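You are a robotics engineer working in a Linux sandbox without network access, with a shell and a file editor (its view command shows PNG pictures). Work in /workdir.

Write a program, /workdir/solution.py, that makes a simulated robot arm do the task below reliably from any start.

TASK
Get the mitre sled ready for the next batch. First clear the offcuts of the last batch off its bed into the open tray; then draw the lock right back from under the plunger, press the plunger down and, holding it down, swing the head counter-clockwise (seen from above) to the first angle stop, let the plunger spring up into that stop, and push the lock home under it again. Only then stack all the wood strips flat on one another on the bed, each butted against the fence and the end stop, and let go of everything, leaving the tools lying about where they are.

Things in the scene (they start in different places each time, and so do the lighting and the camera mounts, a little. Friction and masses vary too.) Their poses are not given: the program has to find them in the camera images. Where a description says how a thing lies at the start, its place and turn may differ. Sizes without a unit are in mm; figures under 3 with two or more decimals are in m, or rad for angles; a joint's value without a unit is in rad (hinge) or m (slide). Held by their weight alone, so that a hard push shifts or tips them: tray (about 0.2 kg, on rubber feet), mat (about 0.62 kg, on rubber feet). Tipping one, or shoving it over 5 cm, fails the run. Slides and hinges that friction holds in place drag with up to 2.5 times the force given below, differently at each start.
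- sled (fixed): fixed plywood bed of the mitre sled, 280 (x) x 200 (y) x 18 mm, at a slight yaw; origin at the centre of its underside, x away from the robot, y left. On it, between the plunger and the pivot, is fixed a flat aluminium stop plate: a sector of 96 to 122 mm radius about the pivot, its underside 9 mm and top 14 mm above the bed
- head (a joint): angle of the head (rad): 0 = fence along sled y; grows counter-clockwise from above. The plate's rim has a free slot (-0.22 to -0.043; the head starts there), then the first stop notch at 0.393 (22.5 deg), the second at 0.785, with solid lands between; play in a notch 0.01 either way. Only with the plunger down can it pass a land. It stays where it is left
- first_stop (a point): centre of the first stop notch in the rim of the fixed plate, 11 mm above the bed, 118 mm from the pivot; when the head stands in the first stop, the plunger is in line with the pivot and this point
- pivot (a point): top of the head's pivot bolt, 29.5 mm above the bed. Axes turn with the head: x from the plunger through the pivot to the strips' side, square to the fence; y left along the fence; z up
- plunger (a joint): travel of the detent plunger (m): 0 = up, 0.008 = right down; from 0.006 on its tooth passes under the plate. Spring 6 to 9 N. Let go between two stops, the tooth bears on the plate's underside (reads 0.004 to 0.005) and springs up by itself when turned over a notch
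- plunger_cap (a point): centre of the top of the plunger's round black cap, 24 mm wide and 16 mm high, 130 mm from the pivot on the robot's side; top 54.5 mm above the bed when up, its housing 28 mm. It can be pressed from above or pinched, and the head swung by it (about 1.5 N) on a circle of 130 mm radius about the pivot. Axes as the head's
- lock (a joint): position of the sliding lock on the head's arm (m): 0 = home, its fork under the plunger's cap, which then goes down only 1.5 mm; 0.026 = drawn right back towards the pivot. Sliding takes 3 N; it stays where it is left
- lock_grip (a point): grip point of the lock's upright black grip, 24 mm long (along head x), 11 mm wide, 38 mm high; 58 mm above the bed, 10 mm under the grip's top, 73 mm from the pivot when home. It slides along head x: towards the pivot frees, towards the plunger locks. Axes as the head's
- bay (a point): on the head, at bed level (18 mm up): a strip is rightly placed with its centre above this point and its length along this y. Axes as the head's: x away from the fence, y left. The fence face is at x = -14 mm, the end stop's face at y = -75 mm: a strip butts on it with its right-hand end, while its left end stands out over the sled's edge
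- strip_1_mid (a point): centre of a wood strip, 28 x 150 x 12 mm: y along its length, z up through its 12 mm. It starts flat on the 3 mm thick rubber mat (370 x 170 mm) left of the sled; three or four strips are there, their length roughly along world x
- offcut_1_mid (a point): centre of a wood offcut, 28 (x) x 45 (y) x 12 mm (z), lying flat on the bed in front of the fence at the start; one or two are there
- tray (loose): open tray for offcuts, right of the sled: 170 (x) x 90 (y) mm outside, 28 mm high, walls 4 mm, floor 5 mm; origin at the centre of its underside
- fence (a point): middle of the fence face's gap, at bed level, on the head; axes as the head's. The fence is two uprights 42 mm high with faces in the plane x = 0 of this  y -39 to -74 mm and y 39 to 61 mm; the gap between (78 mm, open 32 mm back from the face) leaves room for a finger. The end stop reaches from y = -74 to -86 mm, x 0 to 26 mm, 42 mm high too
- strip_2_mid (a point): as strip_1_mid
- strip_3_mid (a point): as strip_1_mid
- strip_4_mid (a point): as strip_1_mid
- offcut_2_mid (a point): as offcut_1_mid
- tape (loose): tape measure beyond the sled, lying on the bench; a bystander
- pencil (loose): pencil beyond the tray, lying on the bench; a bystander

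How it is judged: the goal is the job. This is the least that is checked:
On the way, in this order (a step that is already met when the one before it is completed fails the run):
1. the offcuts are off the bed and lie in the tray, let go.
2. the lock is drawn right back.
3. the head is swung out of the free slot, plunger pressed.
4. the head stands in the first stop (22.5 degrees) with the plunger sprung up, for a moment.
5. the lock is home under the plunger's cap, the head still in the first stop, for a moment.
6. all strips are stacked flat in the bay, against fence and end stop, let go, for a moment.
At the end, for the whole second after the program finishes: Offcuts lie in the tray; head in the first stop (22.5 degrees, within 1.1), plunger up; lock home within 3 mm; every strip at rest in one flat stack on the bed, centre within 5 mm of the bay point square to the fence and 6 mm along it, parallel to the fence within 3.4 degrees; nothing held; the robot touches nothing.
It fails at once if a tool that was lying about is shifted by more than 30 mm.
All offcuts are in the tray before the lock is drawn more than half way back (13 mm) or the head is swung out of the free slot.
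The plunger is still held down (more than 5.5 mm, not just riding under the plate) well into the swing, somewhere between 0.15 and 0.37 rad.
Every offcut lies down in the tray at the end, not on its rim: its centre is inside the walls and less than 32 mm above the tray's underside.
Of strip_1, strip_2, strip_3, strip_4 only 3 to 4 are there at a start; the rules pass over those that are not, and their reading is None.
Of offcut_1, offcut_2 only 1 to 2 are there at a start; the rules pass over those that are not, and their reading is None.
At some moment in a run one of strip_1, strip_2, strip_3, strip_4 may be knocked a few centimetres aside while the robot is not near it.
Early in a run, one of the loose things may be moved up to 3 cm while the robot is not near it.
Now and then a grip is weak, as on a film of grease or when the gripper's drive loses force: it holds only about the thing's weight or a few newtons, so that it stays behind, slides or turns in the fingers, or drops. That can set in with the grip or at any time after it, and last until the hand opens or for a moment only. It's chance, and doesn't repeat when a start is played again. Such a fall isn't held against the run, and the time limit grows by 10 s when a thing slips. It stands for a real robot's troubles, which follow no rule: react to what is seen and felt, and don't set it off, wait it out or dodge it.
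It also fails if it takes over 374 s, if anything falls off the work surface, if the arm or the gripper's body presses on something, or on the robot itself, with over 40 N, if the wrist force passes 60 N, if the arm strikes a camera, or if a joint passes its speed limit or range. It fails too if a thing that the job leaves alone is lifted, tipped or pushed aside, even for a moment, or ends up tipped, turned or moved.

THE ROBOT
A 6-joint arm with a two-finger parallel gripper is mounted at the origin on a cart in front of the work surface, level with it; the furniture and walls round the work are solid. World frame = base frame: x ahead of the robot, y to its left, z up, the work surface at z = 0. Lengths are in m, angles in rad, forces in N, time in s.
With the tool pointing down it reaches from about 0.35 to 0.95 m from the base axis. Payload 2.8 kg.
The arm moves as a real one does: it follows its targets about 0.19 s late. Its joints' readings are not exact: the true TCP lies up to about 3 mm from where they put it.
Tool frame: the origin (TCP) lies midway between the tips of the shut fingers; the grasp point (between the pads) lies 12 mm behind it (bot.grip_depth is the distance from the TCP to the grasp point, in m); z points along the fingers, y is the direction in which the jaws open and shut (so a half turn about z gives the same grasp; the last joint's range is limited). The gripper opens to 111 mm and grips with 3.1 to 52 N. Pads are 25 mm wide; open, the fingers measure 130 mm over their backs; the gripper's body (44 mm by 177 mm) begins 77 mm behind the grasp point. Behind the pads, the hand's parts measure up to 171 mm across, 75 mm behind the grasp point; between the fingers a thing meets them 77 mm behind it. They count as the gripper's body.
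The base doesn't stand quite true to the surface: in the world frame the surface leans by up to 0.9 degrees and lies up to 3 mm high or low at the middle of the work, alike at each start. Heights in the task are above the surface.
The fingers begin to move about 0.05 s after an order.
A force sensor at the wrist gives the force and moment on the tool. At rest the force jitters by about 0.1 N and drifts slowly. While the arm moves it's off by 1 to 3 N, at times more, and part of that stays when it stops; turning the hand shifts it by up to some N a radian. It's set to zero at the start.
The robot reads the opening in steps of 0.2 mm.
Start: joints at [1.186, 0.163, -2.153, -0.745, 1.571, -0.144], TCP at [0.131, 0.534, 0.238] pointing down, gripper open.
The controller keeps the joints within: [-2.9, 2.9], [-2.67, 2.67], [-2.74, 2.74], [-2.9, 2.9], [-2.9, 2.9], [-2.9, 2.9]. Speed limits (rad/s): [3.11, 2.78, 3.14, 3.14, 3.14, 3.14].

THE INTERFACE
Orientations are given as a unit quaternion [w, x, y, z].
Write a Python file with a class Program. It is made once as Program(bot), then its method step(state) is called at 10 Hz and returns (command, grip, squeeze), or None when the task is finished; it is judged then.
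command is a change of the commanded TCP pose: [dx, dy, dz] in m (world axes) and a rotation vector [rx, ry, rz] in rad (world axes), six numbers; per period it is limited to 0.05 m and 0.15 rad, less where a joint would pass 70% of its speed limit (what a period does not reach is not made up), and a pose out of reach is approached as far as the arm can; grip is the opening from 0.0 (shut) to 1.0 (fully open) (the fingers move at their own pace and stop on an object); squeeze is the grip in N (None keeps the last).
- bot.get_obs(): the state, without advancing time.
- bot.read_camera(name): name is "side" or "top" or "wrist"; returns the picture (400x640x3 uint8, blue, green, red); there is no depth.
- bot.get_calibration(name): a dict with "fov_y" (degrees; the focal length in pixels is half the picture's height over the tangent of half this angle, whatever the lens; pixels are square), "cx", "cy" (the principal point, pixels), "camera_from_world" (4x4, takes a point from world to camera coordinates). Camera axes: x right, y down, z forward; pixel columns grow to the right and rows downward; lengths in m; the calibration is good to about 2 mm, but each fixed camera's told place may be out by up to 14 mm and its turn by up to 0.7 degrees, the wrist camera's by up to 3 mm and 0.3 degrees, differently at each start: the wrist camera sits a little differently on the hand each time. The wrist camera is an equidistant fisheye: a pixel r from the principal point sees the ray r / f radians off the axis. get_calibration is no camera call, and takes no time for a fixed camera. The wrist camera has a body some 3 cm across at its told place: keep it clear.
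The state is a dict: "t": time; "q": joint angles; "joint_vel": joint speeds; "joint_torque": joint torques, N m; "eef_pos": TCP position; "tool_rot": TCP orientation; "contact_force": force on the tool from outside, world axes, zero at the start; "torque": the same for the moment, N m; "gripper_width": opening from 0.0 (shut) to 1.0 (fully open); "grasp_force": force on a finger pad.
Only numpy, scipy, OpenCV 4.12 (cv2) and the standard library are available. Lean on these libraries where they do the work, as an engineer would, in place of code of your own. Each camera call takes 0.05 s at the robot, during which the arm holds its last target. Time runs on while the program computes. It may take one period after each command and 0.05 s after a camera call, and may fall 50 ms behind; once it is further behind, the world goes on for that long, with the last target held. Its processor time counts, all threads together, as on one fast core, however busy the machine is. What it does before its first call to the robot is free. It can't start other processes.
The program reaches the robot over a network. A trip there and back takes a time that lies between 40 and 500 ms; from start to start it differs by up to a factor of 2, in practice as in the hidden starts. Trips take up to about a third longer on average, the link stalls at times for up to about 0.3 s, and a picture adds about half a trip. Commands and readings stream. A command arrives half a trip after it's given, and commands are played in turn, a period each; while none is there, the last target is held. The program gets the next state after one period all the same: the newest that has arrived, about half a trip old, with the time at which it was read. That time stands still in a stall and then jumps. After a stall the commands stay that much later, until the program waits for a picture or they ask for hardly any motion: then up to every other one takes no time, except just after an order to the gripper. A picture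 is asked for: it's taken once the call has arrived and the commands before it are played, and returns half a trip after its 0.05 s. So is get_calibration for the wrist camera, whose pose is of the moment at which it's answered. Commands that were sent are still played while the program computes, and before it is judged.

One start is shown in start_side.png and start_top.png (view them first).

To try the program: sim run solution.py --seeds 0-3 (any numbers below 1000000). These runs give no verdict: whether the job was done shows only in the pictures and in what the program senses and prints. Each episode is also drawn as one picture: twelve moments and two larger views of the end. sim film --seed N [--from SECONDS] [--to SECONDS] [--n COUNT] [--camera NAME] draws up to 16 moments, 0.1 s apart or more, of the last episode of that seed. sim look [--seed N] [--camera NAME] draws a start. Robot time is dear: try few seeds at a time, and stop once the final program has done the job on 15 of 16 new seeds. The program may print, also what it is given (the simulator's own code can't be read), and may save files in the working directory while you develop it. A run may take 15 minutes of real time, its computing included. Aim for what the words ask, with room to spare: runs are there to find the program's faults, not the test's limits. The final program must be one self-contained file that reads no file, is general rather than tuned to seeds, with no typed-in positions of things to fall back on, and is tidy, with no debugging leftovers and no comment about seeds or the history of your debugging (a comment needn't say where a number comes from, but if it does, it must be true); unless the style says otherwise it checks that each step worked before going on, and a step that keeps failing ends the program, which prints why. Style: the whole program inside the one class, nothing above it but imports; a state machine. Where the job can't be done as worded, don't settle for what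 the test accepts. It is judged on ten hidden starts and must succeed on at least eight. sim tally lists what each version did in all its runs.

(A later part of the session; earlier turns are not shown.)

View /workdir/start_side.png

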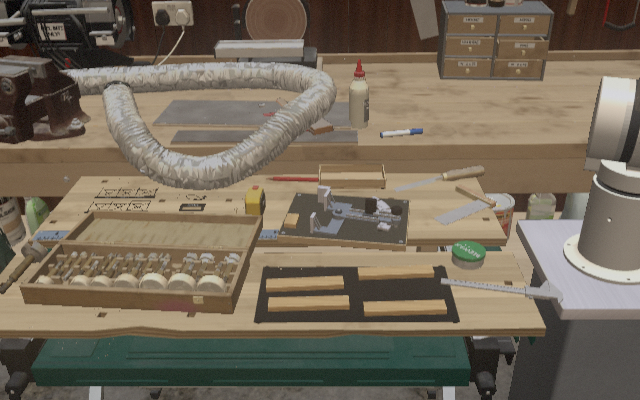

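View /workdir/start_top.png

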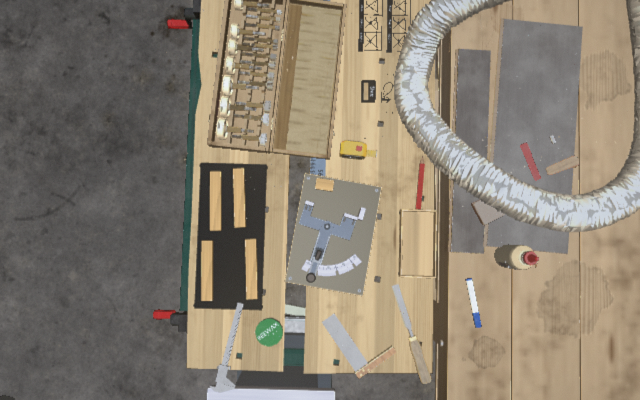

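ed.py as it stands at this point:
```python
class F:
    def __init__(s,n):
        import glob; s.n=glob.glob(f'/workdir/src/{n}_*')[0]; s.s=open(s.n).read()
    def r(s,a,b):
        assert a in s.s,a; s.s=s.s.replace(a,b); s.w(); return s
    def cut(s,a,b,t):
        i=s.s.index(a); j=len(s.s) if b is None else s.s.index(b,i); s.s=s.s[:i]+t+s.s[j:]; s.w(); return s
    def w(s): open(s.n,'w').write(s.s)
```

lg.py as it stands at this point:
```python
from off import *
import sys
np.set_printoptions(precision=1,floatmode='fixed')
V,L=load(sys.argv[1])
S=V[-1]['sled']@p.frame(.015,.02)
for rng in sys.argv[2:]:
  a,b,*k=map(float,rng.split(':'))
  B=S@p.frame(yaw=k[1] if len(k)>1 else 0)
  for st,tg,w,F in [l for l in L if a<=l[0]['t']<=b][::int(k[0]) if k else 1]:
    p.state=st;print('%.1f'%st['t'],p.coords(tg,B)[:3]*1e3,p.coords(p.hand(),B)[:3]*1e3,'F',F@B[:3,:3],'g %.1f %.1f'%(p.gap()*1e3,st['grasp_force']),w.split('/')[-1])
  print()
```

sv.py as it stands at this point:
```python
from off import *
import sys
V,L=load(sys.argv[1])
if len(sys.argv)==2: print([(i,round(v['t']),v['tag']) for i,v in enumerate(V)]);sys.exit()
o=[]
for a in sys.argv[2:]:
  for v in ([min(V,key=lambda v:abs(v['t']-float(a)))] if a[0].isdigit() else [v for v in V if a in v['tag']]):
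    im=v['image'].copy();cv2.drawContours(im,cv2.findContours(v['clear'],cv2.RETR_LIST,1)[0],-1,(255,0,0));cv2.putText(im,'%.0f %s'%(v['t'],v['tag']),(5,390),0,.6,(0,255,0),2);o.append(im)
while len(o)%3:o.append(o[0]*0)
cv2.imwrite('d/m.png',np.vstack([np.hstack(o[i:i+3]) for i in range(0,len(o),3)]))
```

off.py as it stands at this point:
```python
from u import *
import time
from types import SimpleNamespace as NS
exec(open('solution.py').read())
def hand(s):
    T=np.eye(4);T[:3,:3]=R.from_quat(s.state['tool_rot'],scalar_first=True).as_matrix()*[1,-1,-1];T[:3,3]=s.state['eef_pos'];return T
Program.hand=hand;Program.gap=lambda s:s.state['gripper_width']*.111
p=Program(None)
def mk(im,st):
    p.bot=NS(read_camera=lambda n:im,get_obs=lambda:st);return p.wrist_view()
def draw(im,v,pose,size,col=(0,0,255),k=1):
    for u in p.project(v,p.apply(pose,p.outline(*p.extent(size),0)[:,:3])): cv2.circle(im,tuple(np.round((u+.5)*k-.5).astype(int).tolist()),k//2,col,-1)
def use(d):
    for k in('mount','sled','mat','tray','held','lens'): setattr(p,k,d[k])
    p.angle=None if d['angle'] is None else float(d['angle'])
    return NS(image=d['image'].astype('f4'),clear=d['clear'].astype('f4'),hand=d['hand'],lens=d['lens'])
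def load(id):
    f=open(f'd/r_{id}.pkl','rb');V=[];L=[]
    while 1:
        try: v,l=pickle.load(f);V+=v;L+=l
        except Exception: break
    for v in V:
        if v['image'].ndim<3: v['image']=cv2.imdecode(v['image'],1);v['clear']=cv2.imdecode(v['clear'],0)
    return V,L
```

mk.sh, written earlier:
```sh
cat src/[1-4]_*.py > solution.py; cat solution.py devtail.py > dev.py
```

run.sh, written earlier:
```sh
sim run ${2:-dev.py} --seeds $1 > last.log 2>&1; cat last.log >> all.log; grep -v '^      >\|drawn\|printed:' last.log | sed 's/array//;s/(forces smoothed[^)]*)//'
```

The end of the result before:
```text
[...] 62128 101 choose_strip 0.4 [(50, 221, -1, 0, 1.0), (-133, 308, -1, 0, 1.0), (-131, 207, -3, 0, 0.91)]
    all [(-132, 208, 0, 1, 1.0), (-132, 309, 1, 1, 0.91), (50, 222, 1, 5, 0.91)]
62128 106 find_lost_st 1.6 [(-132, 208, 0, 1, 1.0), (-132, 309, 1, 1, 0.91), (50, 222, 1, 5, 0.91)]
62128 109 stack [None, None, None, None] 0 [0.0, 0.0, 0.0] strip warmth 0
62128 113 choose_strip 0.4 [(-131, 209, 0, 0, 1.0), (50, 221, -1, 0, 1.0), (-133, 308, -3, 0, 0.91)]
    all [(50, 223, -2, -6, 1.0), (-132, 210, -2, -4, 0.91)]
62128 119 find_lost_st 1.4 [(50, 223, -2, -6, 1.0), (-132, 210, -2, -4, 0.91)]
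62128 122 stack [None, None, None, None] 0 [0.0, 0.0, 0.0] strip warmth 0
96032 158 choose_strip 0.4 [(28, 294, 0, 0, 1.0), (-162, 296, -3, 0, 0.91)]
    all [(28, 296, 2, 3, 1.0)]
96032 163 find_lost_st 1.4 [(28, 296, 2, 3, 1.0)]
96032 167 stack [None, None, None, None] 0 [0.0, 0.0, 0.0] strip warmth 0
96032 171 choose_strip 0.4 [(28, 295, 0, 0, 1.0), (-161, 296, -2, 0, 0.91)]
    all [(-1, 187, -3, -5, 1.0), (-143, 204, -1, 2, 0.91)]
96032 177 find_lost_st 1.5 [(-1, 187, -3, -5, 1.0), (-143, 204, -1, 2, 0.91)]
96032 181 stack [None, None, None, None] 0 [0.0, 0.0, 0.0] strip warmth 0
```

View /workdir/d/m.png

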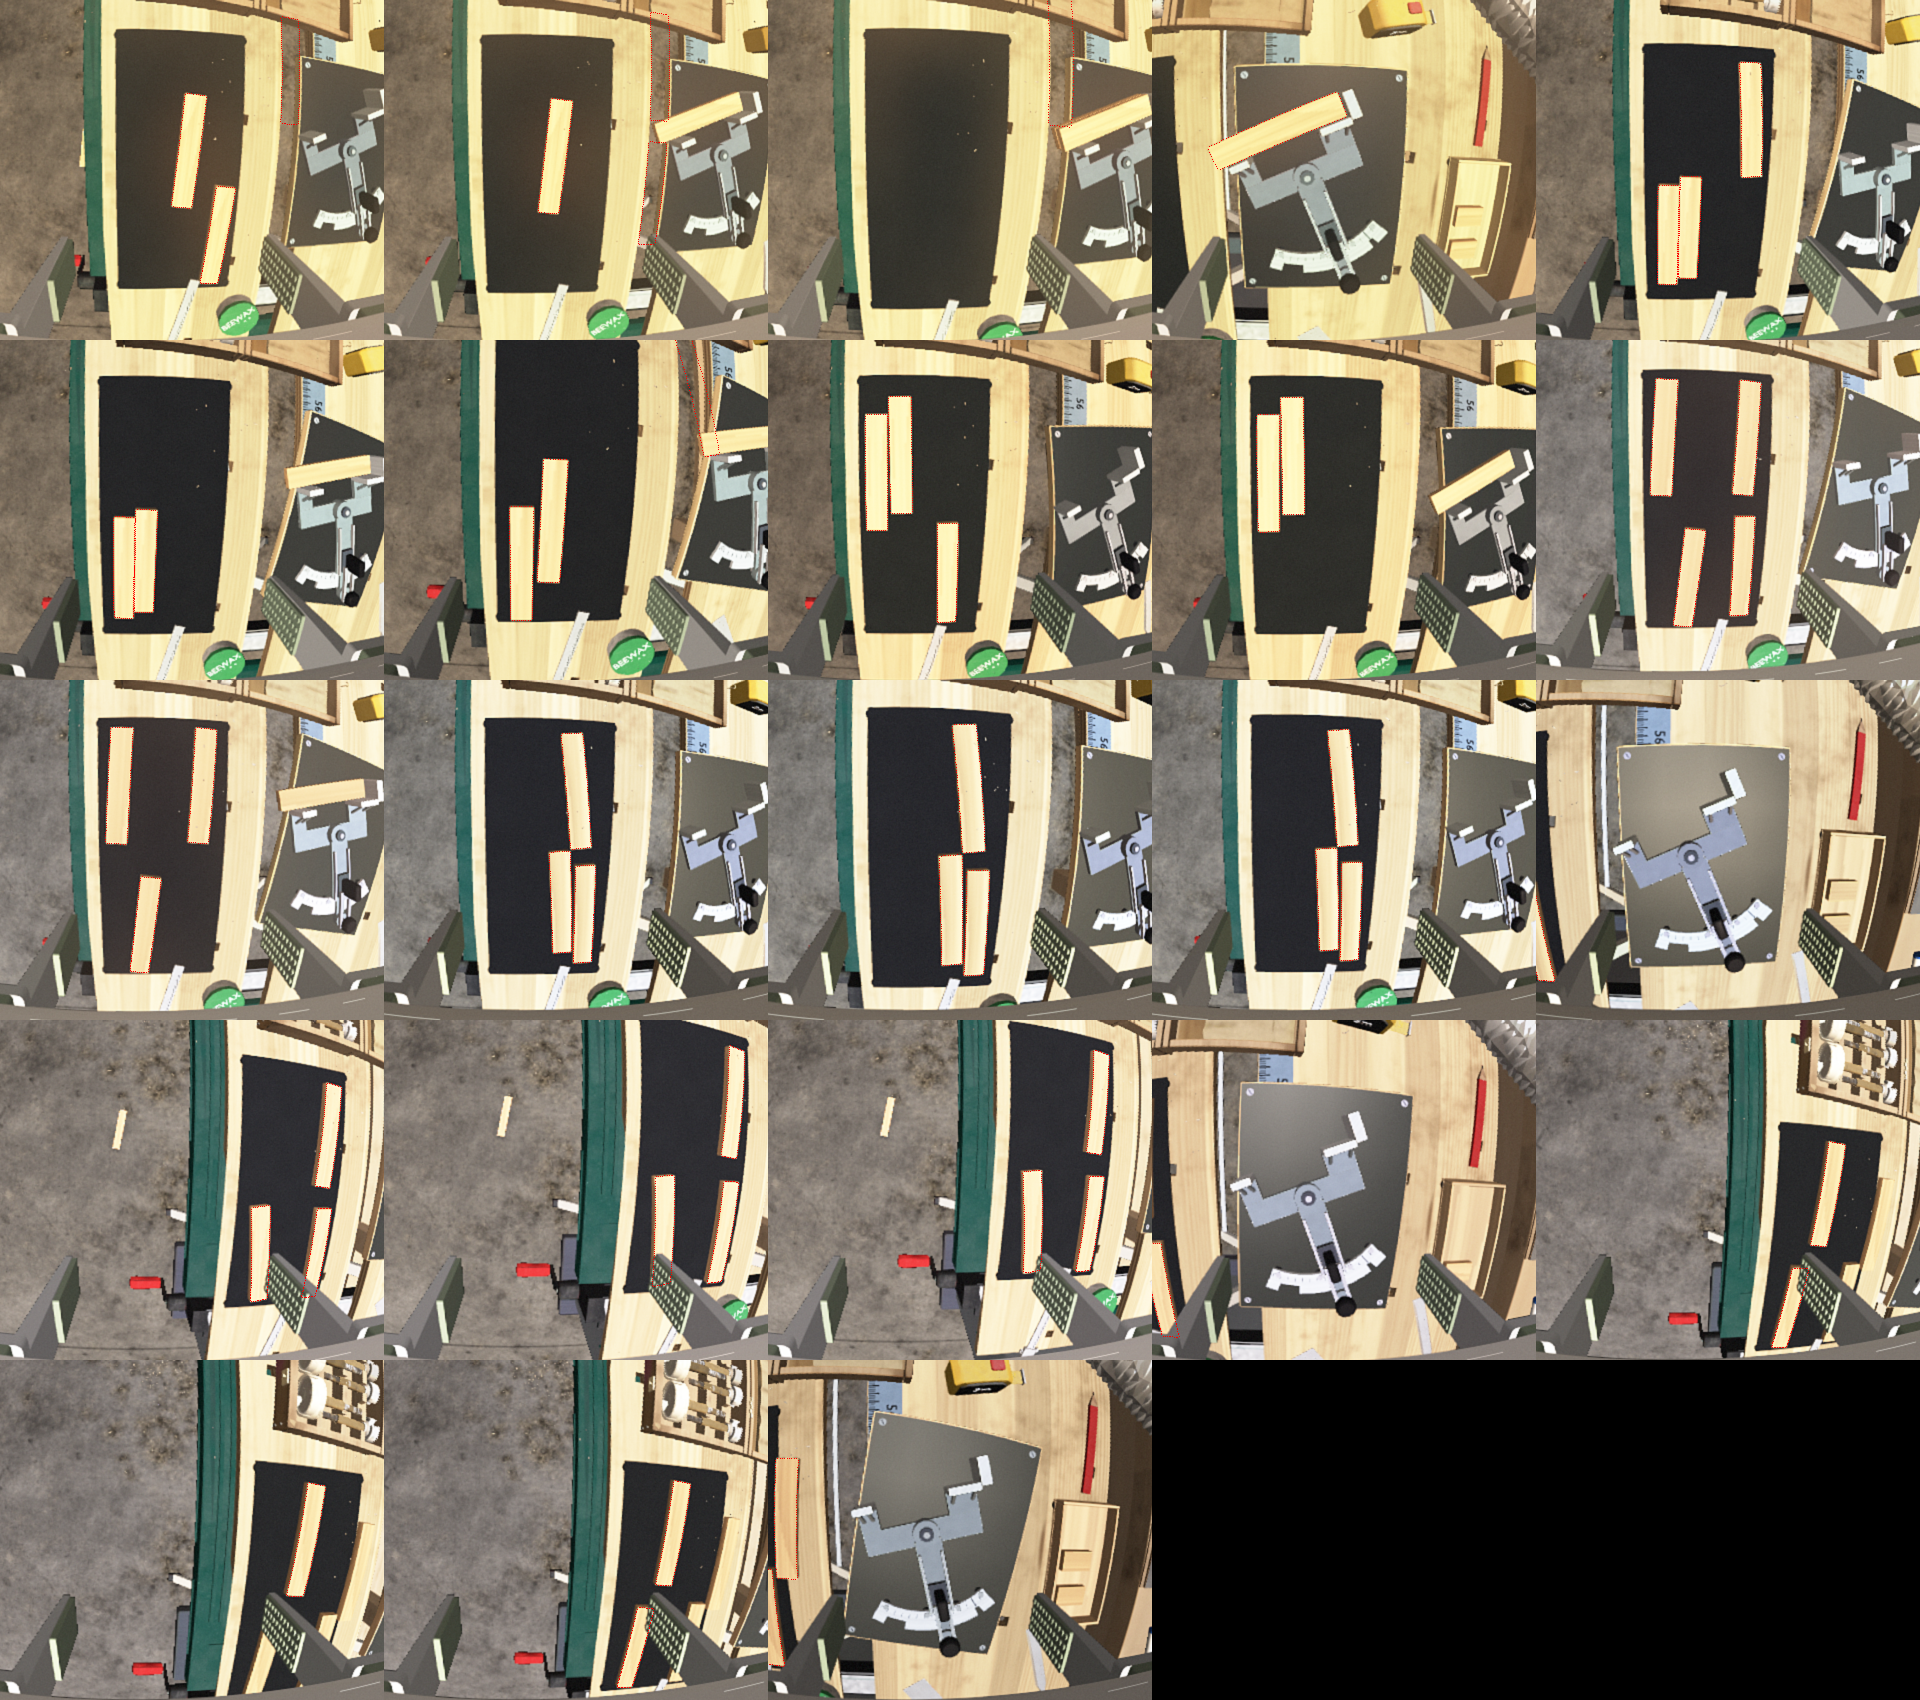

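```bash
cd /workdir; sim film --seed 6 --from 0 --to 100 --n 16 --camera side; cp pics/$(ls -t pics | head -1) d/m.png; sim tally | tail -15
```

View /workdir/d/m.png

```text
picture: /workdir/pics/part_2_6.png
version 1, probe.py: 1 runs, on seeds 0; peak wrist force 0 N, highest fall 0 mm, largest shift of a thing to be left alone 0 mm
version 2, probe.py: 3 runs, on seeds 0-2; peak wrist force 1 N, highest fall 0 mm, largest shift of a thing to be left alone 1 mm
version 3, dev.py: 1 runs, on seeds 0; peak wrist force 37 N, highest fall 0 mm, largest shift of a thing to be left alone 0 mm
version 4, dev.py: 3 runs, on seeds 0-2; peak wrist force 30 N, highest fall 575 mm, largest shift of a thing to be left alone 1 mm
version 5, dev.py: 3 runs, on seeds 0-2; peak wrist force 62 N, highest fall 576 mm, largest shift of a thing to be left alone 1 mm
version 6, dev.py: 4 runs, on seeds 1-4; peak wrist force 40 N, highest fall 596 mm, largest shift of a thing to be left alone 1 mm
version 7, dev.py: 4 runs, on seeds 4-7; peak wrist force 34 N, highest fall 676 mm, largest shift of a thing to be left alone 1 mm
version 8, probe.py: 20 runs, on seeds 4-23; peak wrist force 0 N, highest fall 0 mm, largest shift of a thing to be left alone 1 mm
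The program as it stands hasn't run.
```

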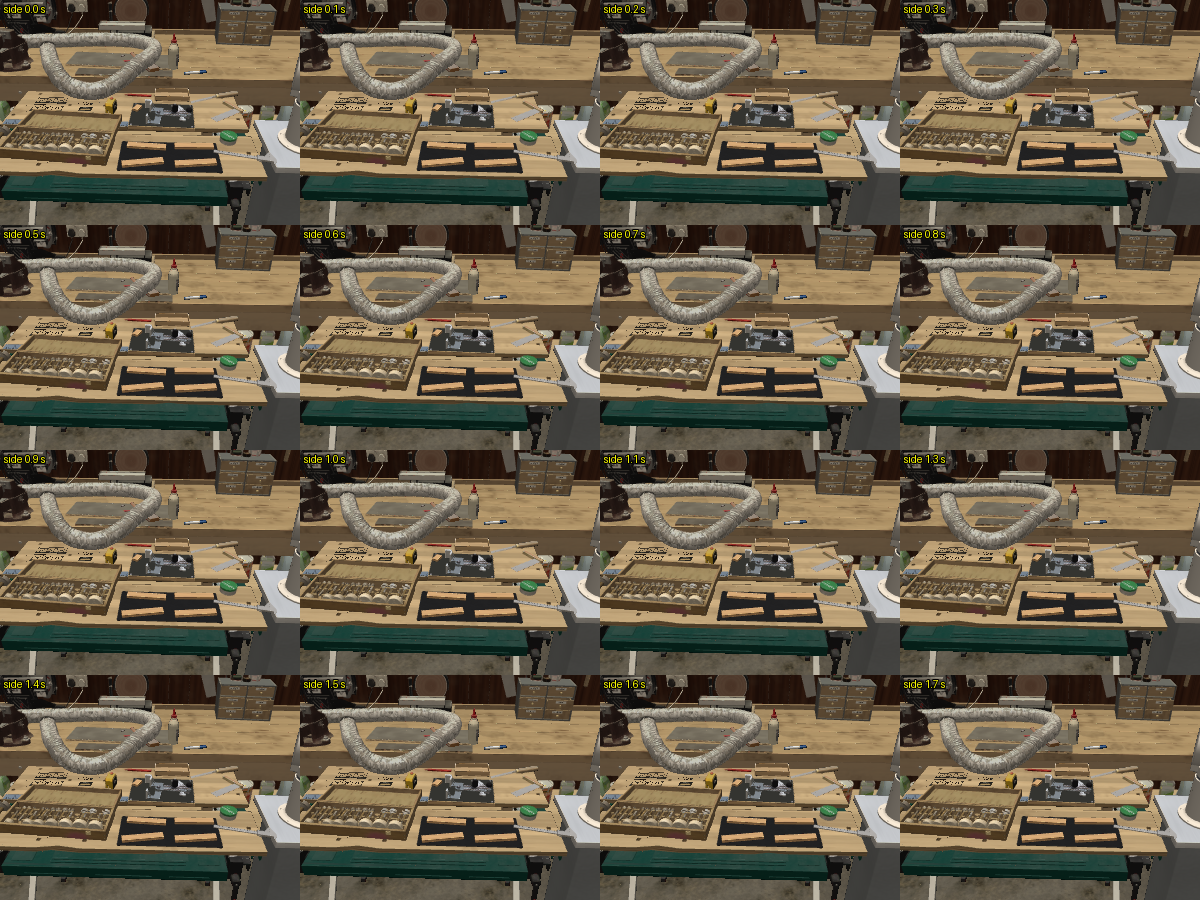

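```bash
cd /workdir; sim film --seed 1 --from 20 --to 50 --n 16 --camera top; cp pics/$(ls -t pics | head -1) d/m.png
```

View /workdir/d/m.png

```text
picture: /workdir/pics/part_3_1.png
```

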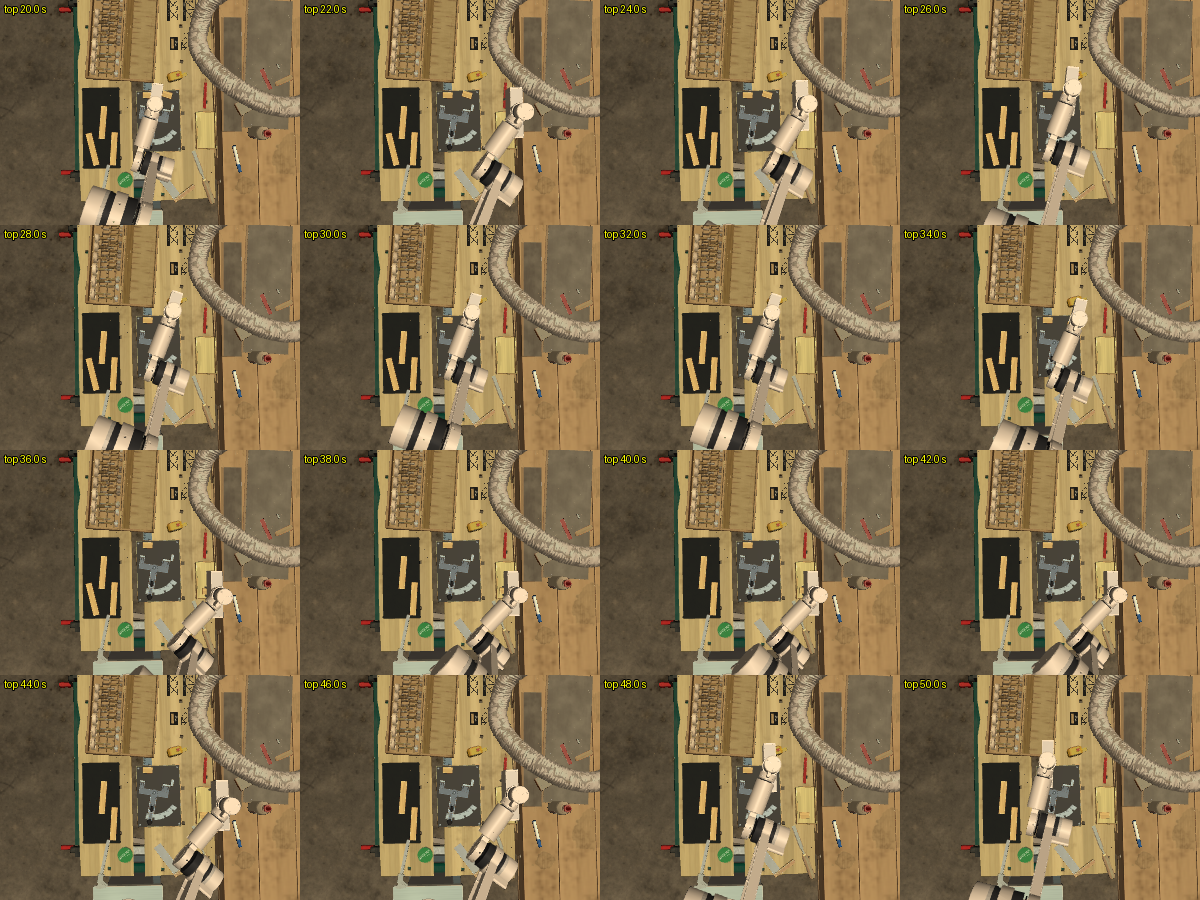

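```bash
cd /workdir; python3 - <<'E'
from ed import F
v=F(4);s=F(2)
v.r("(red > 80)","(red > 130)")
s.r("        return [piece for piece in pieces if piece.height > self.MAT_TOP + 0.005 and not self.is_furniture(piece)]\n",'''        return [piece for piece in pieces if piece.height > self.MAT_TOP + 0.005 and not self.is_furniture(piece)]
''').r('''"""Whether an outline off mat and bed was there from the start."""''','''"""Whether an outline off mat and bed is a doubtful one, or was there from the start."""''').r("        return any(fit and fit.support >","        return piece.support < 0.83 or any(fit and fit.support >")
E
sh mk.sh; sh run.sh 4,5,7,8 || true
```

```text
seed 4: ran (238.88 s, 3.92 s of it while the program computed)
  peaks : {'wrist_N': 30.87, 'joint_speed': 0.42}
    ID 67984 trip 0.31
       count 4.15
       sled [ 554.5 -152.1   17.7 -171.     7.8   -5.7] -0.09 mount [ 0.5  0.9  4.9 -0.8 -1.9 -1.2]
         27.2 pick (([0.7, 0.4, 0.9, 3. , 0. , 0. ]), 13.0, 1.0)
         51.3 pick (([ -0.4,   0.3,  -0.2, -19.5,   0. ,   0. ]), 11.8, 1.0)
    [ 77.7 s] head at -5.37 degrees, lock at -0.2 mm, plunger at -0.2 mm
    [ 86.4 s] head at -5.24 degrees, lock at 26.0 mm, plunger at -0.5 mm
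    [103.0 s] head at 22.09 degrees, lock at 26.0 mm, plunger at 3.5 mm
    [112.3 s] head at 22.60 degrees, lock at 26.0 mm, plunger at -0.5 mm
    [121.2 s] head at 22.66 degrees, lock at -0.2 mm, plunger at -0.5 mm
         127.1 pick (([ 0.6,  1.2,  2.4, -1.6,  0. , -0. ]), -0.3, 1.0)
         137.5 carry_strip (([-0.1,  0. , -0.1, -1.6,  1.4, -0. ]), 63.4, 0.9)
         151.5 read_stack (([ 0.3,  0.1,  2.2, -0.3,  0. ,  0. ]), 14.2, 1.0)
    [151.5 s] 1 of 4 strips stacked
         156.5 pick (([-0.4,  1.3,  1.9, -2.5,  0. , -0. ]), 0.3, 1.0)
         166.8 carry_strip (([-0.8,  0.2, -0.1, -2.9, 10. , -0. ]), 63.4, 0.9)
         166.8 read_stack (([-1.1, -0.3, -0. ,  0.5,  0. , -0. ]), 12.0, 0.91)
         180.5 read_stack (([ 0.8,  0.6,  1.9, -1. ,  0. ,  0. ]), 25.9, 1.0)
         180.5 read_stack (([ 3.2,  0.2,  0.5, -1.4,  0. ,  0. ]), 12.5, 0.73)
    [180.5 s] 2 of 4 strips stacked
         186.2 pick (([0.5, 0.6, 3.4, 4.1, 0. , 0. ]), -0.2, 1.0)
         196.6 carry_strip (([-0.2, -0. , -0.1, -3.9,  0.5, -0. ]), 63.5, 0.9)
         196.6 read_stack (([-1.1, -0.5, -0. ,  0.3,  0. ,  0. ]), 24.0, 0.91)
         209.7 read_stack (([ 0.3,  0.4,  2.9, -0.7,  0. ,  0. ]), 38.9, 1.0)
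         209.7 read_stack (([ 2.8,  0. ,  0.5, -0.9,  0. ,  0. ]), 24.5, 0.73)
         209.7 read_stack (([ 4.9, -0.3,  0.8, -0.6,  0. ,  0. ]), 12.8, 0.73)
    [209.7 s] 3 of 4 strips stacked
         214.6 pick (([-0.4,  0.5,  1.6,  2.7,  0. , -0. ]), 0.5, 1.0)
         224.8 carry_strip (([-0.1, -0. , -0.1, -1.5, -9.6, -0. ]), 63.4, 0.9)
         224.8 read_stack (([-0.6, -0.5, -0.1, -0.3,  0. ,  0. ]), 35.9, 0.91)
         237.3 read_stack (([-0. ,  0.2,  1.3, -0.6,  0. ,  0. ]), 49.3, 1.0)
         237.3 read_stack (([ 2.4, -0.2,  0.6,  0.1,  0. ,  0. ]), 36.6, 0.73)
         237.3 read_stack (([ 4.7, -0.6,  1. , -0.2,  0. , -0. ]), 25.0, 0.72)
    [237.3 s] 4 of 4 strips stacked
    [237.3 s] done: 2 offcut(s) in the tray, head locked, 4 strips stacked
seed 5: stopped at 193.87 s: the force at the wrist passed 60 N (193.87 s, 4.38 s of it while the program computed)
  peaks : {'wrist_N': 60.44, 'joint_speed': 0.41}
    ID 1152 trip 0.3
       count 3.16
       sled [ 547.5 -166.9   17.6   22.3    6.8   -2.3] -0.127 mount [-1.1  1.9  3.7  1.1 -0.4  0.1]
         27.2 pick (([ 0.5,  0.3,  0.2, -1.2,  0. ,  0. ]), 12.1, 1.0)
         50.3 pick (([-0.7,  0.4,  0.4,  0.7,  0. ,  0. ]), 12.3, 1.0)
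    [ 75.5 s] head at -7.26 degrees, lock at 0.0 mm, plunger at -0.2 mm
    [ 83.8 s] head at -7.24 degrees, lock at 26.0 mm, plunger at -0.5 mm
    [ 98.9 s] head at 22.81 degrees, lock at 25.8 mm, plunger at 4.3 mm
    [107.7 s] head at 22.50 degrees, lock at 26.3 mm, plunger at 0.0 mm
    [116.2 s] head at 22.55 degrees, lock at -0.2 mm, plunger at 0.0 mm
         122.0 pick (([-0.4,  1.5,  1.8,  1.9,  0. ,  0. ]), -0.0, 1.0)
         132.0 carry_strip (([-0.1,  0.3, -0.1, -6.9, 19.6,  0. ]), 63.4, 0.9)
         144.9 read_stack (([ 0.3, -0.2,  1.5, -0.9,  0. ,  0. ]), 13.5, 1.0)
    [144.9 s] 1 of 3 strips stacked
    [147.3 s] a strip lies too close to another: pushing it out
         163.8 pick (([-0.1,  0.5,  1.2,  3.1,  0. ,  0. ]), -0.7, 1.0)
    [166.9 s] pick_strip: A move has met something in its way.
         171.5 read_stack (([ 0.6, -0.2,  0.7,  0.2,  0. ,  0. ]), 12.7, 1.0)
    [171.5 s] 1 of 3 strips stacked
         176.7 pick (([ 0.8,  0.5,  2. , -0.8,  0. , -0. ]), -0.2, 1.0)
    [180.0 s] pick_strip: A move has met something in its way.
         184.7 read_stack (([ 0.6, -0.3,  0.7,  0.1,  0. , -0. ]), 12.7, 1.0)
    [184.7 s] 1 of 3 strips stacked
         189.7 pick (([-0. ,  0.7,  1.6, -0.2,  0. , -0. ]), -1.6, 0.85)
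    [193.3 s] pick_strip: A move has met something in its way.
seed 7: ran (256.09 s, 5.63 s of it while the program computed)
  peaks : {'wrist_N': 31.1, 'joint_speed': 0.42}
    ID 96032 trip 0.4
       count 4.22
       sled [ 539.6 -166.6   17.7 -173.8    8.3   -6. ] -0.143 mount [ 1.3  0.2  1.8 -0.7 -2.5  0.1]
         31.8 pick (([-0.2, -0. , -0. ,  3.5,  0. , -0. ]), 11.9, 1.0)
         58.2 pick (([ 0.3,  0.1,  0.6, -2.6,  0. , -0. ]), 12.9, 1.0)
    [ 85.5 s] head at -8.19 degrees, lock at 0.0 mm, plunger at 0.0 mm
    [ 94.5 s] head at -8.20 degrees, lock at 25.8 mm, plunger at 0.3 mm
    [112.2 s] head at 22.38 degrees, lock at 25.8 mm, plunger at -0.2 mm
    [121.6 s] head at 22.32 degrees, lock at 0.0 mm, plunger at 0.0 mm
         127.7 pick (([-0.6,  0.9,  0.5,  0.9,  0. , -0. ]), -1.0, 1.0)
         138.8 carry_strip (([ 0.7,  0. , -0. , -0.7, -4.1, -0. ]), 63.5, 0.91)
         153.3 read_stack (([ 0.3,  0.1,  1.6,  2.2,  0. , -0. ]), 13.6, 1.0)
    [153.3 s] 1 of 4 strips stacked
         158.8 pick (([-0.4,  0.7,  1.6, -3.1,  0. ,  0. ]), 0.6, 1.0)
         169.8 carry_strip (([ 0.1,  0.5, -0.2, -5.5, 22.5,  0. ]), 63.4, 0.91)
         169.8 read_stack (([-0.4, -0.3,  0. ,  3.3,  0. , -0. ]), 12.0, 0.91)
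         182.5 read_stack (([-1. ,  0.3,  1.4,  6.8,  0. , -0. ]), 25.4, 1.0)
         182.5 read_stack (([ 1.2, -0.1,  0.5,  6.7,  0. , -0. ]), 12.5, 0.73)
    [182.5 s] 2 of 4 strips stacked
         188.0 pick (([ 0.7,  0.6,  2.7, -1. ,  0. ,  0. ]), 0.7, 1.0)
         199.1 carry_strip (([-0.4,  0.3, -0. , -4.8, 24.5,  0. ]), 63.5, 0.91)
         199.1 read_stack (([-1.7, -0.3, -0. ,  4.7,  0. ,  0. ]), 24.0, 0.91)
         210.2 read_stack (([-0.4,  0.2,  1.7,  3.8,  0. , -0. ]), 37.7, 1.0)
         210.2 read_stack (([ 2. , -0.2,  0.8,  3.9,  0. , -0. ]), 24.8, 0.73)
    [210.2 s] 3 of 4 strips stacked
         220.5 read_stack (([-0.3,  0.2,  1.7,  5.5,  0. , -0. ]), 37.7, 1.0)
         220.5 read_stack (([ 2.1, -0.2,  0.4,  4.4,  0. ,  0. ]), 24.4, 0.73)
    [220.5 s] 3 of 4 strips stacked
         232.3 pick (([ 0.3,  0.4,  2.4, -2. ,  0. , -0. ]), -1.1, 0.87)
         243.2 carry_strip (([ 0.3,  0. , -0.2, -2.2, 30.3,  0. ]), 63.3, 0.91)
         243.2 read_stack (([-1. , -0.4, -0. ,  4.8,  0. ,  0. ]), 36.0, 0.91)
         254.5 read_stack (([-1.3,  0.5,  1.3,  4.2,  0. ,  0. ]), 49.3, 1.0)
         254.5 read_stack (([1.1, 0.1, 0.4, 4.5, 0. , 0. ]), 36.4, 0.73)
    [254.5 s] 4 of 4 strips stacked
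    [254.5 s] done: 2 offcut(s) in the tray, head locked, 4 strips stacked
seed 8: ran (208.9 s, 7.82 s of it while the program computed)
  peaks : {'wrist_N': 28.6, 'joint_speed': 0.4}
    ID 68424 trip 0.2
       count 4.27
       sled [ 549.1 -136.3   17.8  123.8    6.3   -6.6] -0.172 mount [ 1.6  0.4  1.6  0.6 -2.   1.6]
         27.1 pick (([-0.1,  0. , -0. ,  0.8,  0. , -0. ]), 12.0, 1.0)
    [ 33.1 s] pick_offcut: The piece has left the fingers.
         37.7 pick (([ 0.2,  0.1, -0.6,  2.1,  0. ,  0. ]), 11.5, 1.0)
    [ 61.9 s] head at -10.00 degrees, lock at 1.0 mm, plunger at -1.2 mm
    [ 70.0 s] head at -10.21 degrees, lock at 26.0 mm, plunger at -0.7 mm
    [ 85.3 s] head at 22.88 degrees, lock at 26.0 mm, plunger at 4.3 mm
    [ 93.6 s] head at 22.44 degrees, lock at 26.0 mm, plunger at -0.2 mm
    [101.5 s] head at 22.45 degrees, lock at -0.2 mm, plunger at 0.3 mm
         106.7 pick (([-0.2,  0.3,  1.5, -6.3,  0. ,  0. ]), 0.2, 1.0)
         115.9 carry_strip (([ 0. ,  0.4, -0.1, -1.7, -0.3,  0. ]), 63.4, 0.91)
         128.3 read_stack (([ 0.2, -0.6,  1.3,  0.8,  0. , -0. ]), 13.3, 1.0)
    [128.3 s] 1 of 4 strips stacked
         133.0 pick (([-1. ,  1.3,  0.4, -2.2,  0. , -0. ]), -0.4, 1.0)
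         141.9 carry_strip (([ 0.2,  0.4, -0.1, -1. , -2.6, -0. ]), 63.4, 0.91)
         141.9 read_stack (([-1. ,  0.3,  0. ,  2.4,  0. , -0. ]), 12.0, 0.91)
         154.4 read_stack (([ 0.2, -0.5,  1.3, -0.2,  0. , -0. ]), 25.3, 1.0)
         154.4 read_stack (([ 2.5, -0.9,  0.3, -0.5,  0. , -0. ]), 12.3, 0.73)
    [154.4 s] 2 of 4 strips stacked
         159.2 pick (([ 0. ,  0.1,  3.1,  1.5,  0. , -0. ]), 1.9, 1.0)
         168.3 carry_strip (([ 0.1,  0.5, -0.2, -2.5, -0.2,  0. ]), 63.3, 0.91)
         168.3 read_stack (([-0.9,  0.1, -0. ,  2.2,  0. ,  0. ]), 24.0, 0.91)
         180.1 read_stack (([-1.2, -0.2,  2.4,  1.6,  0. , -0. ]), 38.4, 1.0)
         180.1 read_stack (([ 1.3, -0.7,  0.3,  1. ,  0. ,  0. ]), 24.3, 0.73)
         180.1 read_stack (([ 3.5, -1.1,  0.7,  0.8,  0. ,  0. ]), 12.7, 0.73)
    [180.1 s] 3 of 4 strips stacked
         190.6 read_stack (([-0.9, -0.5,  1.1,  0.5,  0. ,  0. ]), 37.1, 1.0)
         190.6 read_stack (([ 1.3, -0.9,  0.5,  0.1,  0. ,  0. ]), 24.5, 0.73)
         190.6 read_stack (([ 3.4, -1.3,  0.8,  0.5,  0. , -0. ]), 12.8, 0.7)
    [190.6 s] 3 of 4 strips stacked
         200.4 read_stack (([-1. , -0.4,  0.9,  1.8,  0. ,  0. ]), 36.9, 1.0)
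         200.4 read_stack (([ 1.2, -0.8,  0.5,  0.7,  0. , -0. ]), 24.5, 0.73)
    [200.4 s] 3 of 4 strips stacked
    [206.2 s] giving up in find_lost_strip: 3 of 4 strips are stacked, and no other is to be found
4 run
```

```bash
cd /workdir; python3 lg.py 1152 166:168:1 192.5:194:1; python3 sv.py 1152 147 160 163.8; cp d/m.png d/a.png; python3 sv.py 96032 213 224 232.3; cp d/m.png d/b.png;  python3 sv.py 68424 5 183 193; python3 -c "
from off import *
cv2.imwrite('d/m.png',np.vstack([cv2.imread(f'd/{k}.png') for k in 'abm']))"
```

View /workdir/d/m.png

```text
166.0 [-91.6 243.0  -0.5] [-92.1 243.1   2.5] F [ 0.2 -0.6  0.2] g 48.0 0.0 creep
166.1 [-91.6 243.0  -0.9] [-91.7 243.0   2.0] F [-0.1 -0.0 -0.2] g 48.0 0.0 creep
166.2 [-91.6 243.0  -1.2] [-91.3 243.1   1.9] F [-0.4  0.0  0.1] g 48.0 0.0 creep
166.3 [-91.6 243.0  -1.6] [-91.2 243.1   1.5] F [-0.2  0.2  0.4] g 48.0 0.0 creep
166.4 [-91.6 243.0  -1.9] [-91.2 243.1   1.0] F [-0.2 -0.1  0.1] g 48.0 0.0 creep
166.5 [-91.6 243.0  -2.3] [-91.3 243.0   0.4] F [-0.1  0.0 -0.3] g 48.0 0.0 creep
166.6 [-91.6 243.0  -2.7] [-91.3 243.1   0.1] F [-0.6  0.3  0.0] g 48.0 0.0 creep
166.7 [-91.6 243.0  -3.0] [-91.3 243.1  -0.3] F [-0.2  0.1  0.2] g 48.0 0.0 creep
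166.8 [-91.6 243.0  -3.4] [-91.3 243.1  -0.6] F [-0.6  0.0 -0.3] g 48.0 0.0 creep
166.9 [-92.9 243.2   1.5] [-91.3 243.1  -1.1] F [-2.3  0.2  3.8] g 48.0 1.8 recover
167.0 [-92.9 243.2   1.5] [-91.2 243.1  -1.1] F [-9.0  0.4 12.7] g 48.0 6.4 set_jaws
167.1 [-92.9 243.2   1.5] [-91.1 243.0  -1.2] F [-15.4   0.8  20.6] g 48.0 10.2 set_jaws
167.2 [-92.9 243.2   1.5] [-91.1 243.1  -1.3] F [-21.1   0.7  29.2] g 48.0 14.2 set_jaws
167.3 [-92.9 243.2   1.5] [-90.9 243.0  -1.3] F [-17.4  -0.0  26.9] g 48.0 13.3 set_jaws
167.4 [-92.9 243.2   1.5] [-90.6 243.8  -1.0] F [-0.8  7.5  9.1] g 52.8 4.4 set_jaws
167.5 [-92.9 243.2   1.5] [-90.2 243.5  -0.2] F [-0.3  0.2  0.3] g 57.3 0.0 set_jaws
167.6 [-92.9 243.2   1.5] [-89.5 243.3   1.1] F [-1.1  0.3 -0.3] g 57.9 0.0 set_jaws
167.7 [-92.9 243.2   6.1] [-89.5 243.3   2.0] F [-0.4  0.3 -0.1] g 57.9 0.0 glide
167.8 [-92.9 243.2  18.1] [-90.8 243.2   2.3] F [-0.4 -0.1 -0.4] g 57.9 0.0 glide
167.9 [-92.9 243.2  34.4] [-91.4 243.2   2.4] F [-0.4  0.3 -0.0] g 57.9 0.0 glide

192.5 [-183.7  206.7   -2.1] [-172.6  208.5    1.5] F [-0.4  0.1  0.2] g 48.0 0.0 creep
192.6 [-183.7  206.7   -2.5] [-172.6  208.5    1.3] F [-0.1  0.1  0.2] g 48.0 0.0 creep
192.7 [-183.7  206.7   -2.8] [-172.8  208.5    0.8] F [-0.2  0.3  0.1] g 48.0 0.0 creep
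192.8 [-183.7  206.7   -3.2] [-172.8  208.5    0.5] F [0.0 0.1 0.3] g 48.0 0.0 creep
192.9 [-183.7  206.7   -3.5] [-172.8  208.5    0.3] F [-0.2  0.3  0.4] g 48.0 0.0 creep
193.0 [-183.7  206.7   -3.9] [-172.8  208.5   -0.0] F [-0.2 -0.0 -0.1] g 48.0 0.0 creep
193.1 [-183.7  206.7   -4.3] [-172.8  208.5   -0.4] F [-0.4  0.1  0.3] g 48.0 0.0 creep
193.2 [-183.7  206.7   -4.6] [-172.8  208.5   -0.7] F [-0.7  0.3 -0.1] g 48.0 0.0 creep
193.3 [-173.9  208.4    1.8] [-172.7  208.5   -1.0] F [-2.4 -0.1  5.4] g 48.0 2.6 recover
193.4 [-173.9  208.4    1.8] [-172.6  208.5   -1.1] F [-3.7 -0.2  8.7] g 48.0 4.4 set_jaws
193.5 [-173.9  208.4    1.8] [-172.6  208.5   -1.2] F [-5.9 -0.5 12.2] g 48.0 6.1 set_jaws
193.6 [-173.9  208.4    1.8] [-172.5  208.5   -1.4] F [-8.2 -0.5 17.4] g 48.0 8.7 set_jaws
193.7 [-173.9  208.4    1.8] [-172.5  208.5   -1.6] F [-9.8 -0.5 20.9] g 48.0 10.7 set_jaws
```

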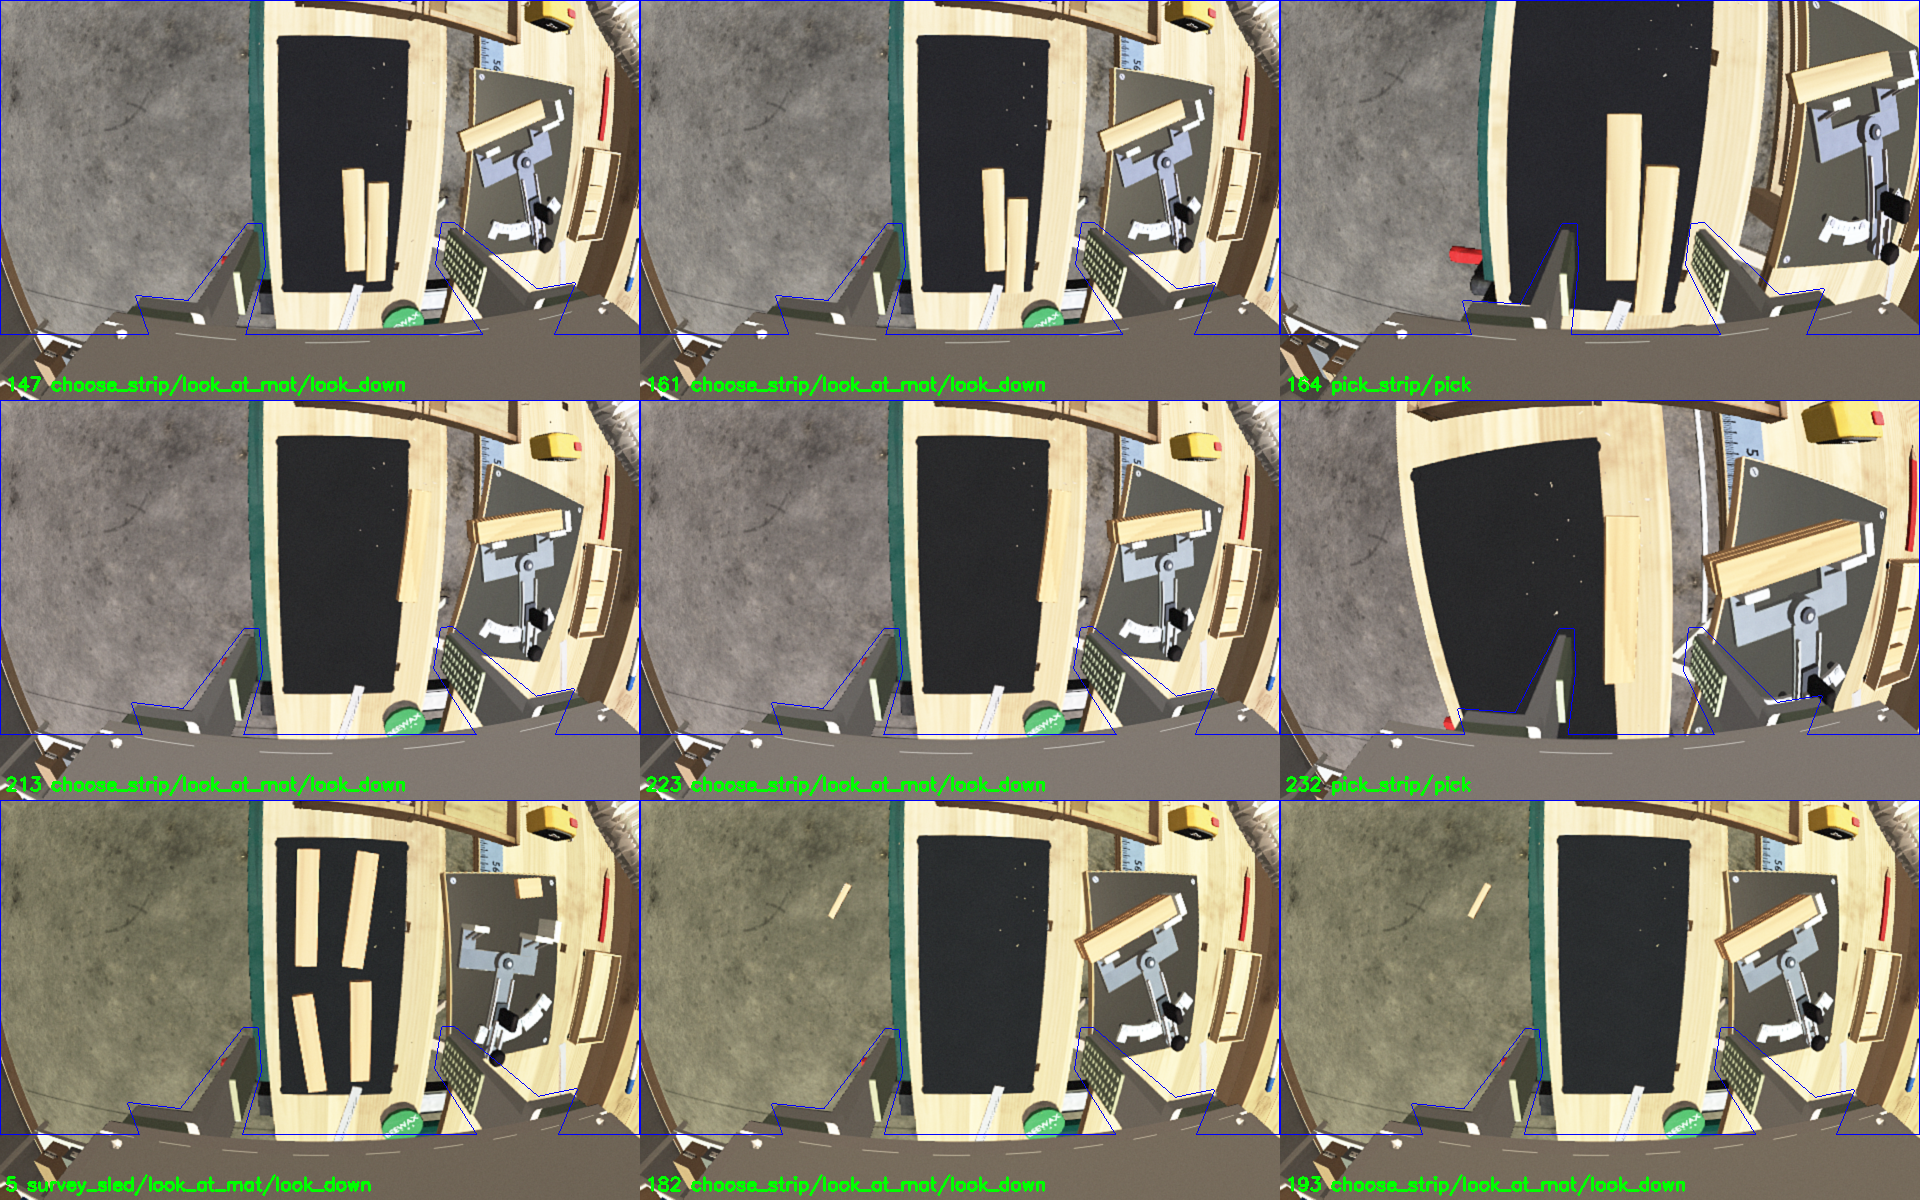

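```bash
cd /workdir; cat > t9.py <<'E'
from off import *
import sys
for id in sys.argv[1:]:
  V,L=load(id);v0=use(V[0]);use(V[-1]);m=p.mount;mat=p.find_mat(v0,p.level(p.frame(.53,.12),-.015),.27)
  for d in [V[0]]+[d for d in V if 'choose_strip' in d['tag']][:1]:
    v=use(d);use(V[-1]);p.mat=mat
    P=[q for q in p.find_pieces([v],mat,.28,p.STRIP,[-.003],p.LYING)]
    print(id,round(d['t']),sorted([(*(p.coords(q.pose,mat)[:2]*1e3).round().astype(int).tolist(),round(float(np.tan(p.coords(q.pose,mat)[3])),2),round(float(q.pose[2,3])*1e3)) for q in P]))
E
python3 t9.py 76888 66824 29456 67984 1152 62128 96032 68424
python3 - <<'E'
import os;os.chdir('/workdir')
from off import *
V,L=load(1152)
for d in V:
  if 'choose_strip' in d['tag'] and d['t']>140:
    v=use(d);P=p.find_pieces([v],p.mat,.28,p.STRIP,[-.003],p.LYING);print(d['t'],[((p.coords(q.pose,p.mat)[:4]*1e3).round(),round(q.height,4),round(q.support,2),p.plan_grip(q,P)) for q in P])
    print([(p.coords(q,p.mat)[[0,1,3]]*1e3).round() for q in p.find_rectangles(v,p.level(p.mat,-.003),.28,p.STRIP,np.arange(0,np.pi,.04),12)])
E
```

```text
76888 5 [(-96, -57, -0.07, 17), (-96, 40, 0.24, 16), (25, -9, -0.09, 16)]
76888 120 [(-96, -56, -0.07, 17), (25, -9, -0.09, 15)]
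66824 6 [(-75, 52, -0.04, 15), (-35, -12, 0.09, 14), (88, -54, 0.05, 13)]
66824 106 [(-75, 53, -0.01, 17), (-63, 24, -0.01, 17), (87, -54, 0.05, 13)]
29456 6 [(-83, -34, 0.04, 16), (60, 49, -0.1, 16), (97, -29, 0.04, 16)]
29456 97 [(-83, -34, 0.04, 15), (57, 62, -0.0, 15), (80, 31, 0.02, 16)]
67984 6 [(-101, 23, -0.1, 15), (-84, -52, 0.02, 15), (94, 58, -0.05, 15), (96, -49, -0.05, 15)]
67984 124 [(-101, 23, -0.1, 14), (-84, -52, 0.02, 15), (94, 58, -0.05, 15), (96, -49, -0.05, 15)]
1152 5 [(-84, 30, 0.07, 16), (-82, -52, 0.06, 16), (90, -33, 0.1, 15)]
1152 119 [(-82, -52, 0.05, 16), (-64, -18, 0.07, 16), (90, -33, 0.11, 15)]
62128 5 [(-96, -56, 0.02, 14), (-94, 45, 0.12, 15), (86, -49, -0.07, 15), (96, 49, 0.17, 15)]
62128 101 [(-96, -56, 0.02, 14), (-94, 45, 0.13, 15), (86, -49, -0.07, 15)]
96032 6 [(-96, 43, -0.07, 15), (-95, -53, -0.03, 16), (88, 9, -0.08, 15), (96, -61, 0.01, 14)]
96032 125 [(-96, 43, -0.07, 16), (-95, -53, -0.04, 16), (88, 9, -0.08, 15)]
68424 5 [(-97, 40, 0.14, 15), (-79, -30, 0.05, 14), (90, -22, -0.12, 15), (91, 45, -0.01, 17)]
68424 104 [(-97, 40, 0.14, 15), (-79, -29, 0.06, 16), (90, -22, -0.12, 15)]
147.2833 [(array([-83., -52.,  12.,  49.]), np.float64(-0.0014), np.float64(1.0), (np.float64(0.0), np.float64(0.004011754033694843))), (array([-65., -18.,  12.,  70.]), np.float64(-0.002), np.float64(1.0), (np.float64(0.06999999999999999), np.float64(0.008344551894868947)))]
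[array([-83., -54.,  40.]), array([-66., -19.,  40.]), array([ 200.,  -60., 1560.]), array([ 145., -154.,  120.]), array([ 197., -109., 1520.]), array([-198., -104., 1520.]), array([ 230., -179., 1480.]), array([ -88., -154.,   -0.]), array([-151.,  113.,   40.]), array([ 243.,  -64., 1520.]), array([-236., -108., 1600.]), array([ 242.,  -34., 1480.])]
160.9417 [(array([-65., -18.,  12.,  70.]), np.float64(-0.0019), np.float64(1.0), (np.float64(0.0), np.float64(0.986)))]
[array([-66., -19.,  40.]), array([ 200.,  -60., 1560.]), array([-106.,  -58.,  160.]), array([ 145., -154.,  120.]), array([ 197., -109., 1520.]), array([ 235., -178., 1560.]), array([ -88., -154.,   -0.]), array([-103.,  -29., 2880.]), array([-198., -108., 1520.]), array([-150.,  113.,   40.]), array([-178., -157.,  120.]), array([-236., -108., 1600.])]
173.7833 [(array([-65., -19.,  12.,  78.]), np.float64(-0.0023), np.float64(1.0), (np.float64(0.0), np.float64(0.986)))]
[array([-65., -19.,  40.]), array([ 200.,  -60., 1560.]), array([-104.,  -59.,  160.]), array([ 195., -109., 1520.]), array([ 144., -154.,  160.]), array([ 230., -177., 1480.]), array([-232., -109., 1640.]), array([ -82., -154.,    0.]), array([-147.,  113.,   40.]), array([ 240.,  -39., 1480.]), array([-198., -108., 1520.]), array([-103.,  -29., 2880.])]
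186.9167 [(array([-64., -19.,  12.,  77.]), np.float64(-0.002), np.float64(1.0), (np.float64(0.0), np.float64(0.986)))]
[array([-65., -19.,  40.]), array([ 198.,  -61., 1520.]), array([ 143., -153.,  120.]), array([-104.,  -60.,  120.]), array([ 194., -109., 1480.]), array([ 233., -178., 1560.]), array([-197., -107., 1480.]), array([-147.,  115.,   40.]), array([-239., -108., 1560.]), array([ 240.,  -36., 1480.]), array([ -88., -152.,   -0.]), array([ 243.,  -61., 1520.])]
```

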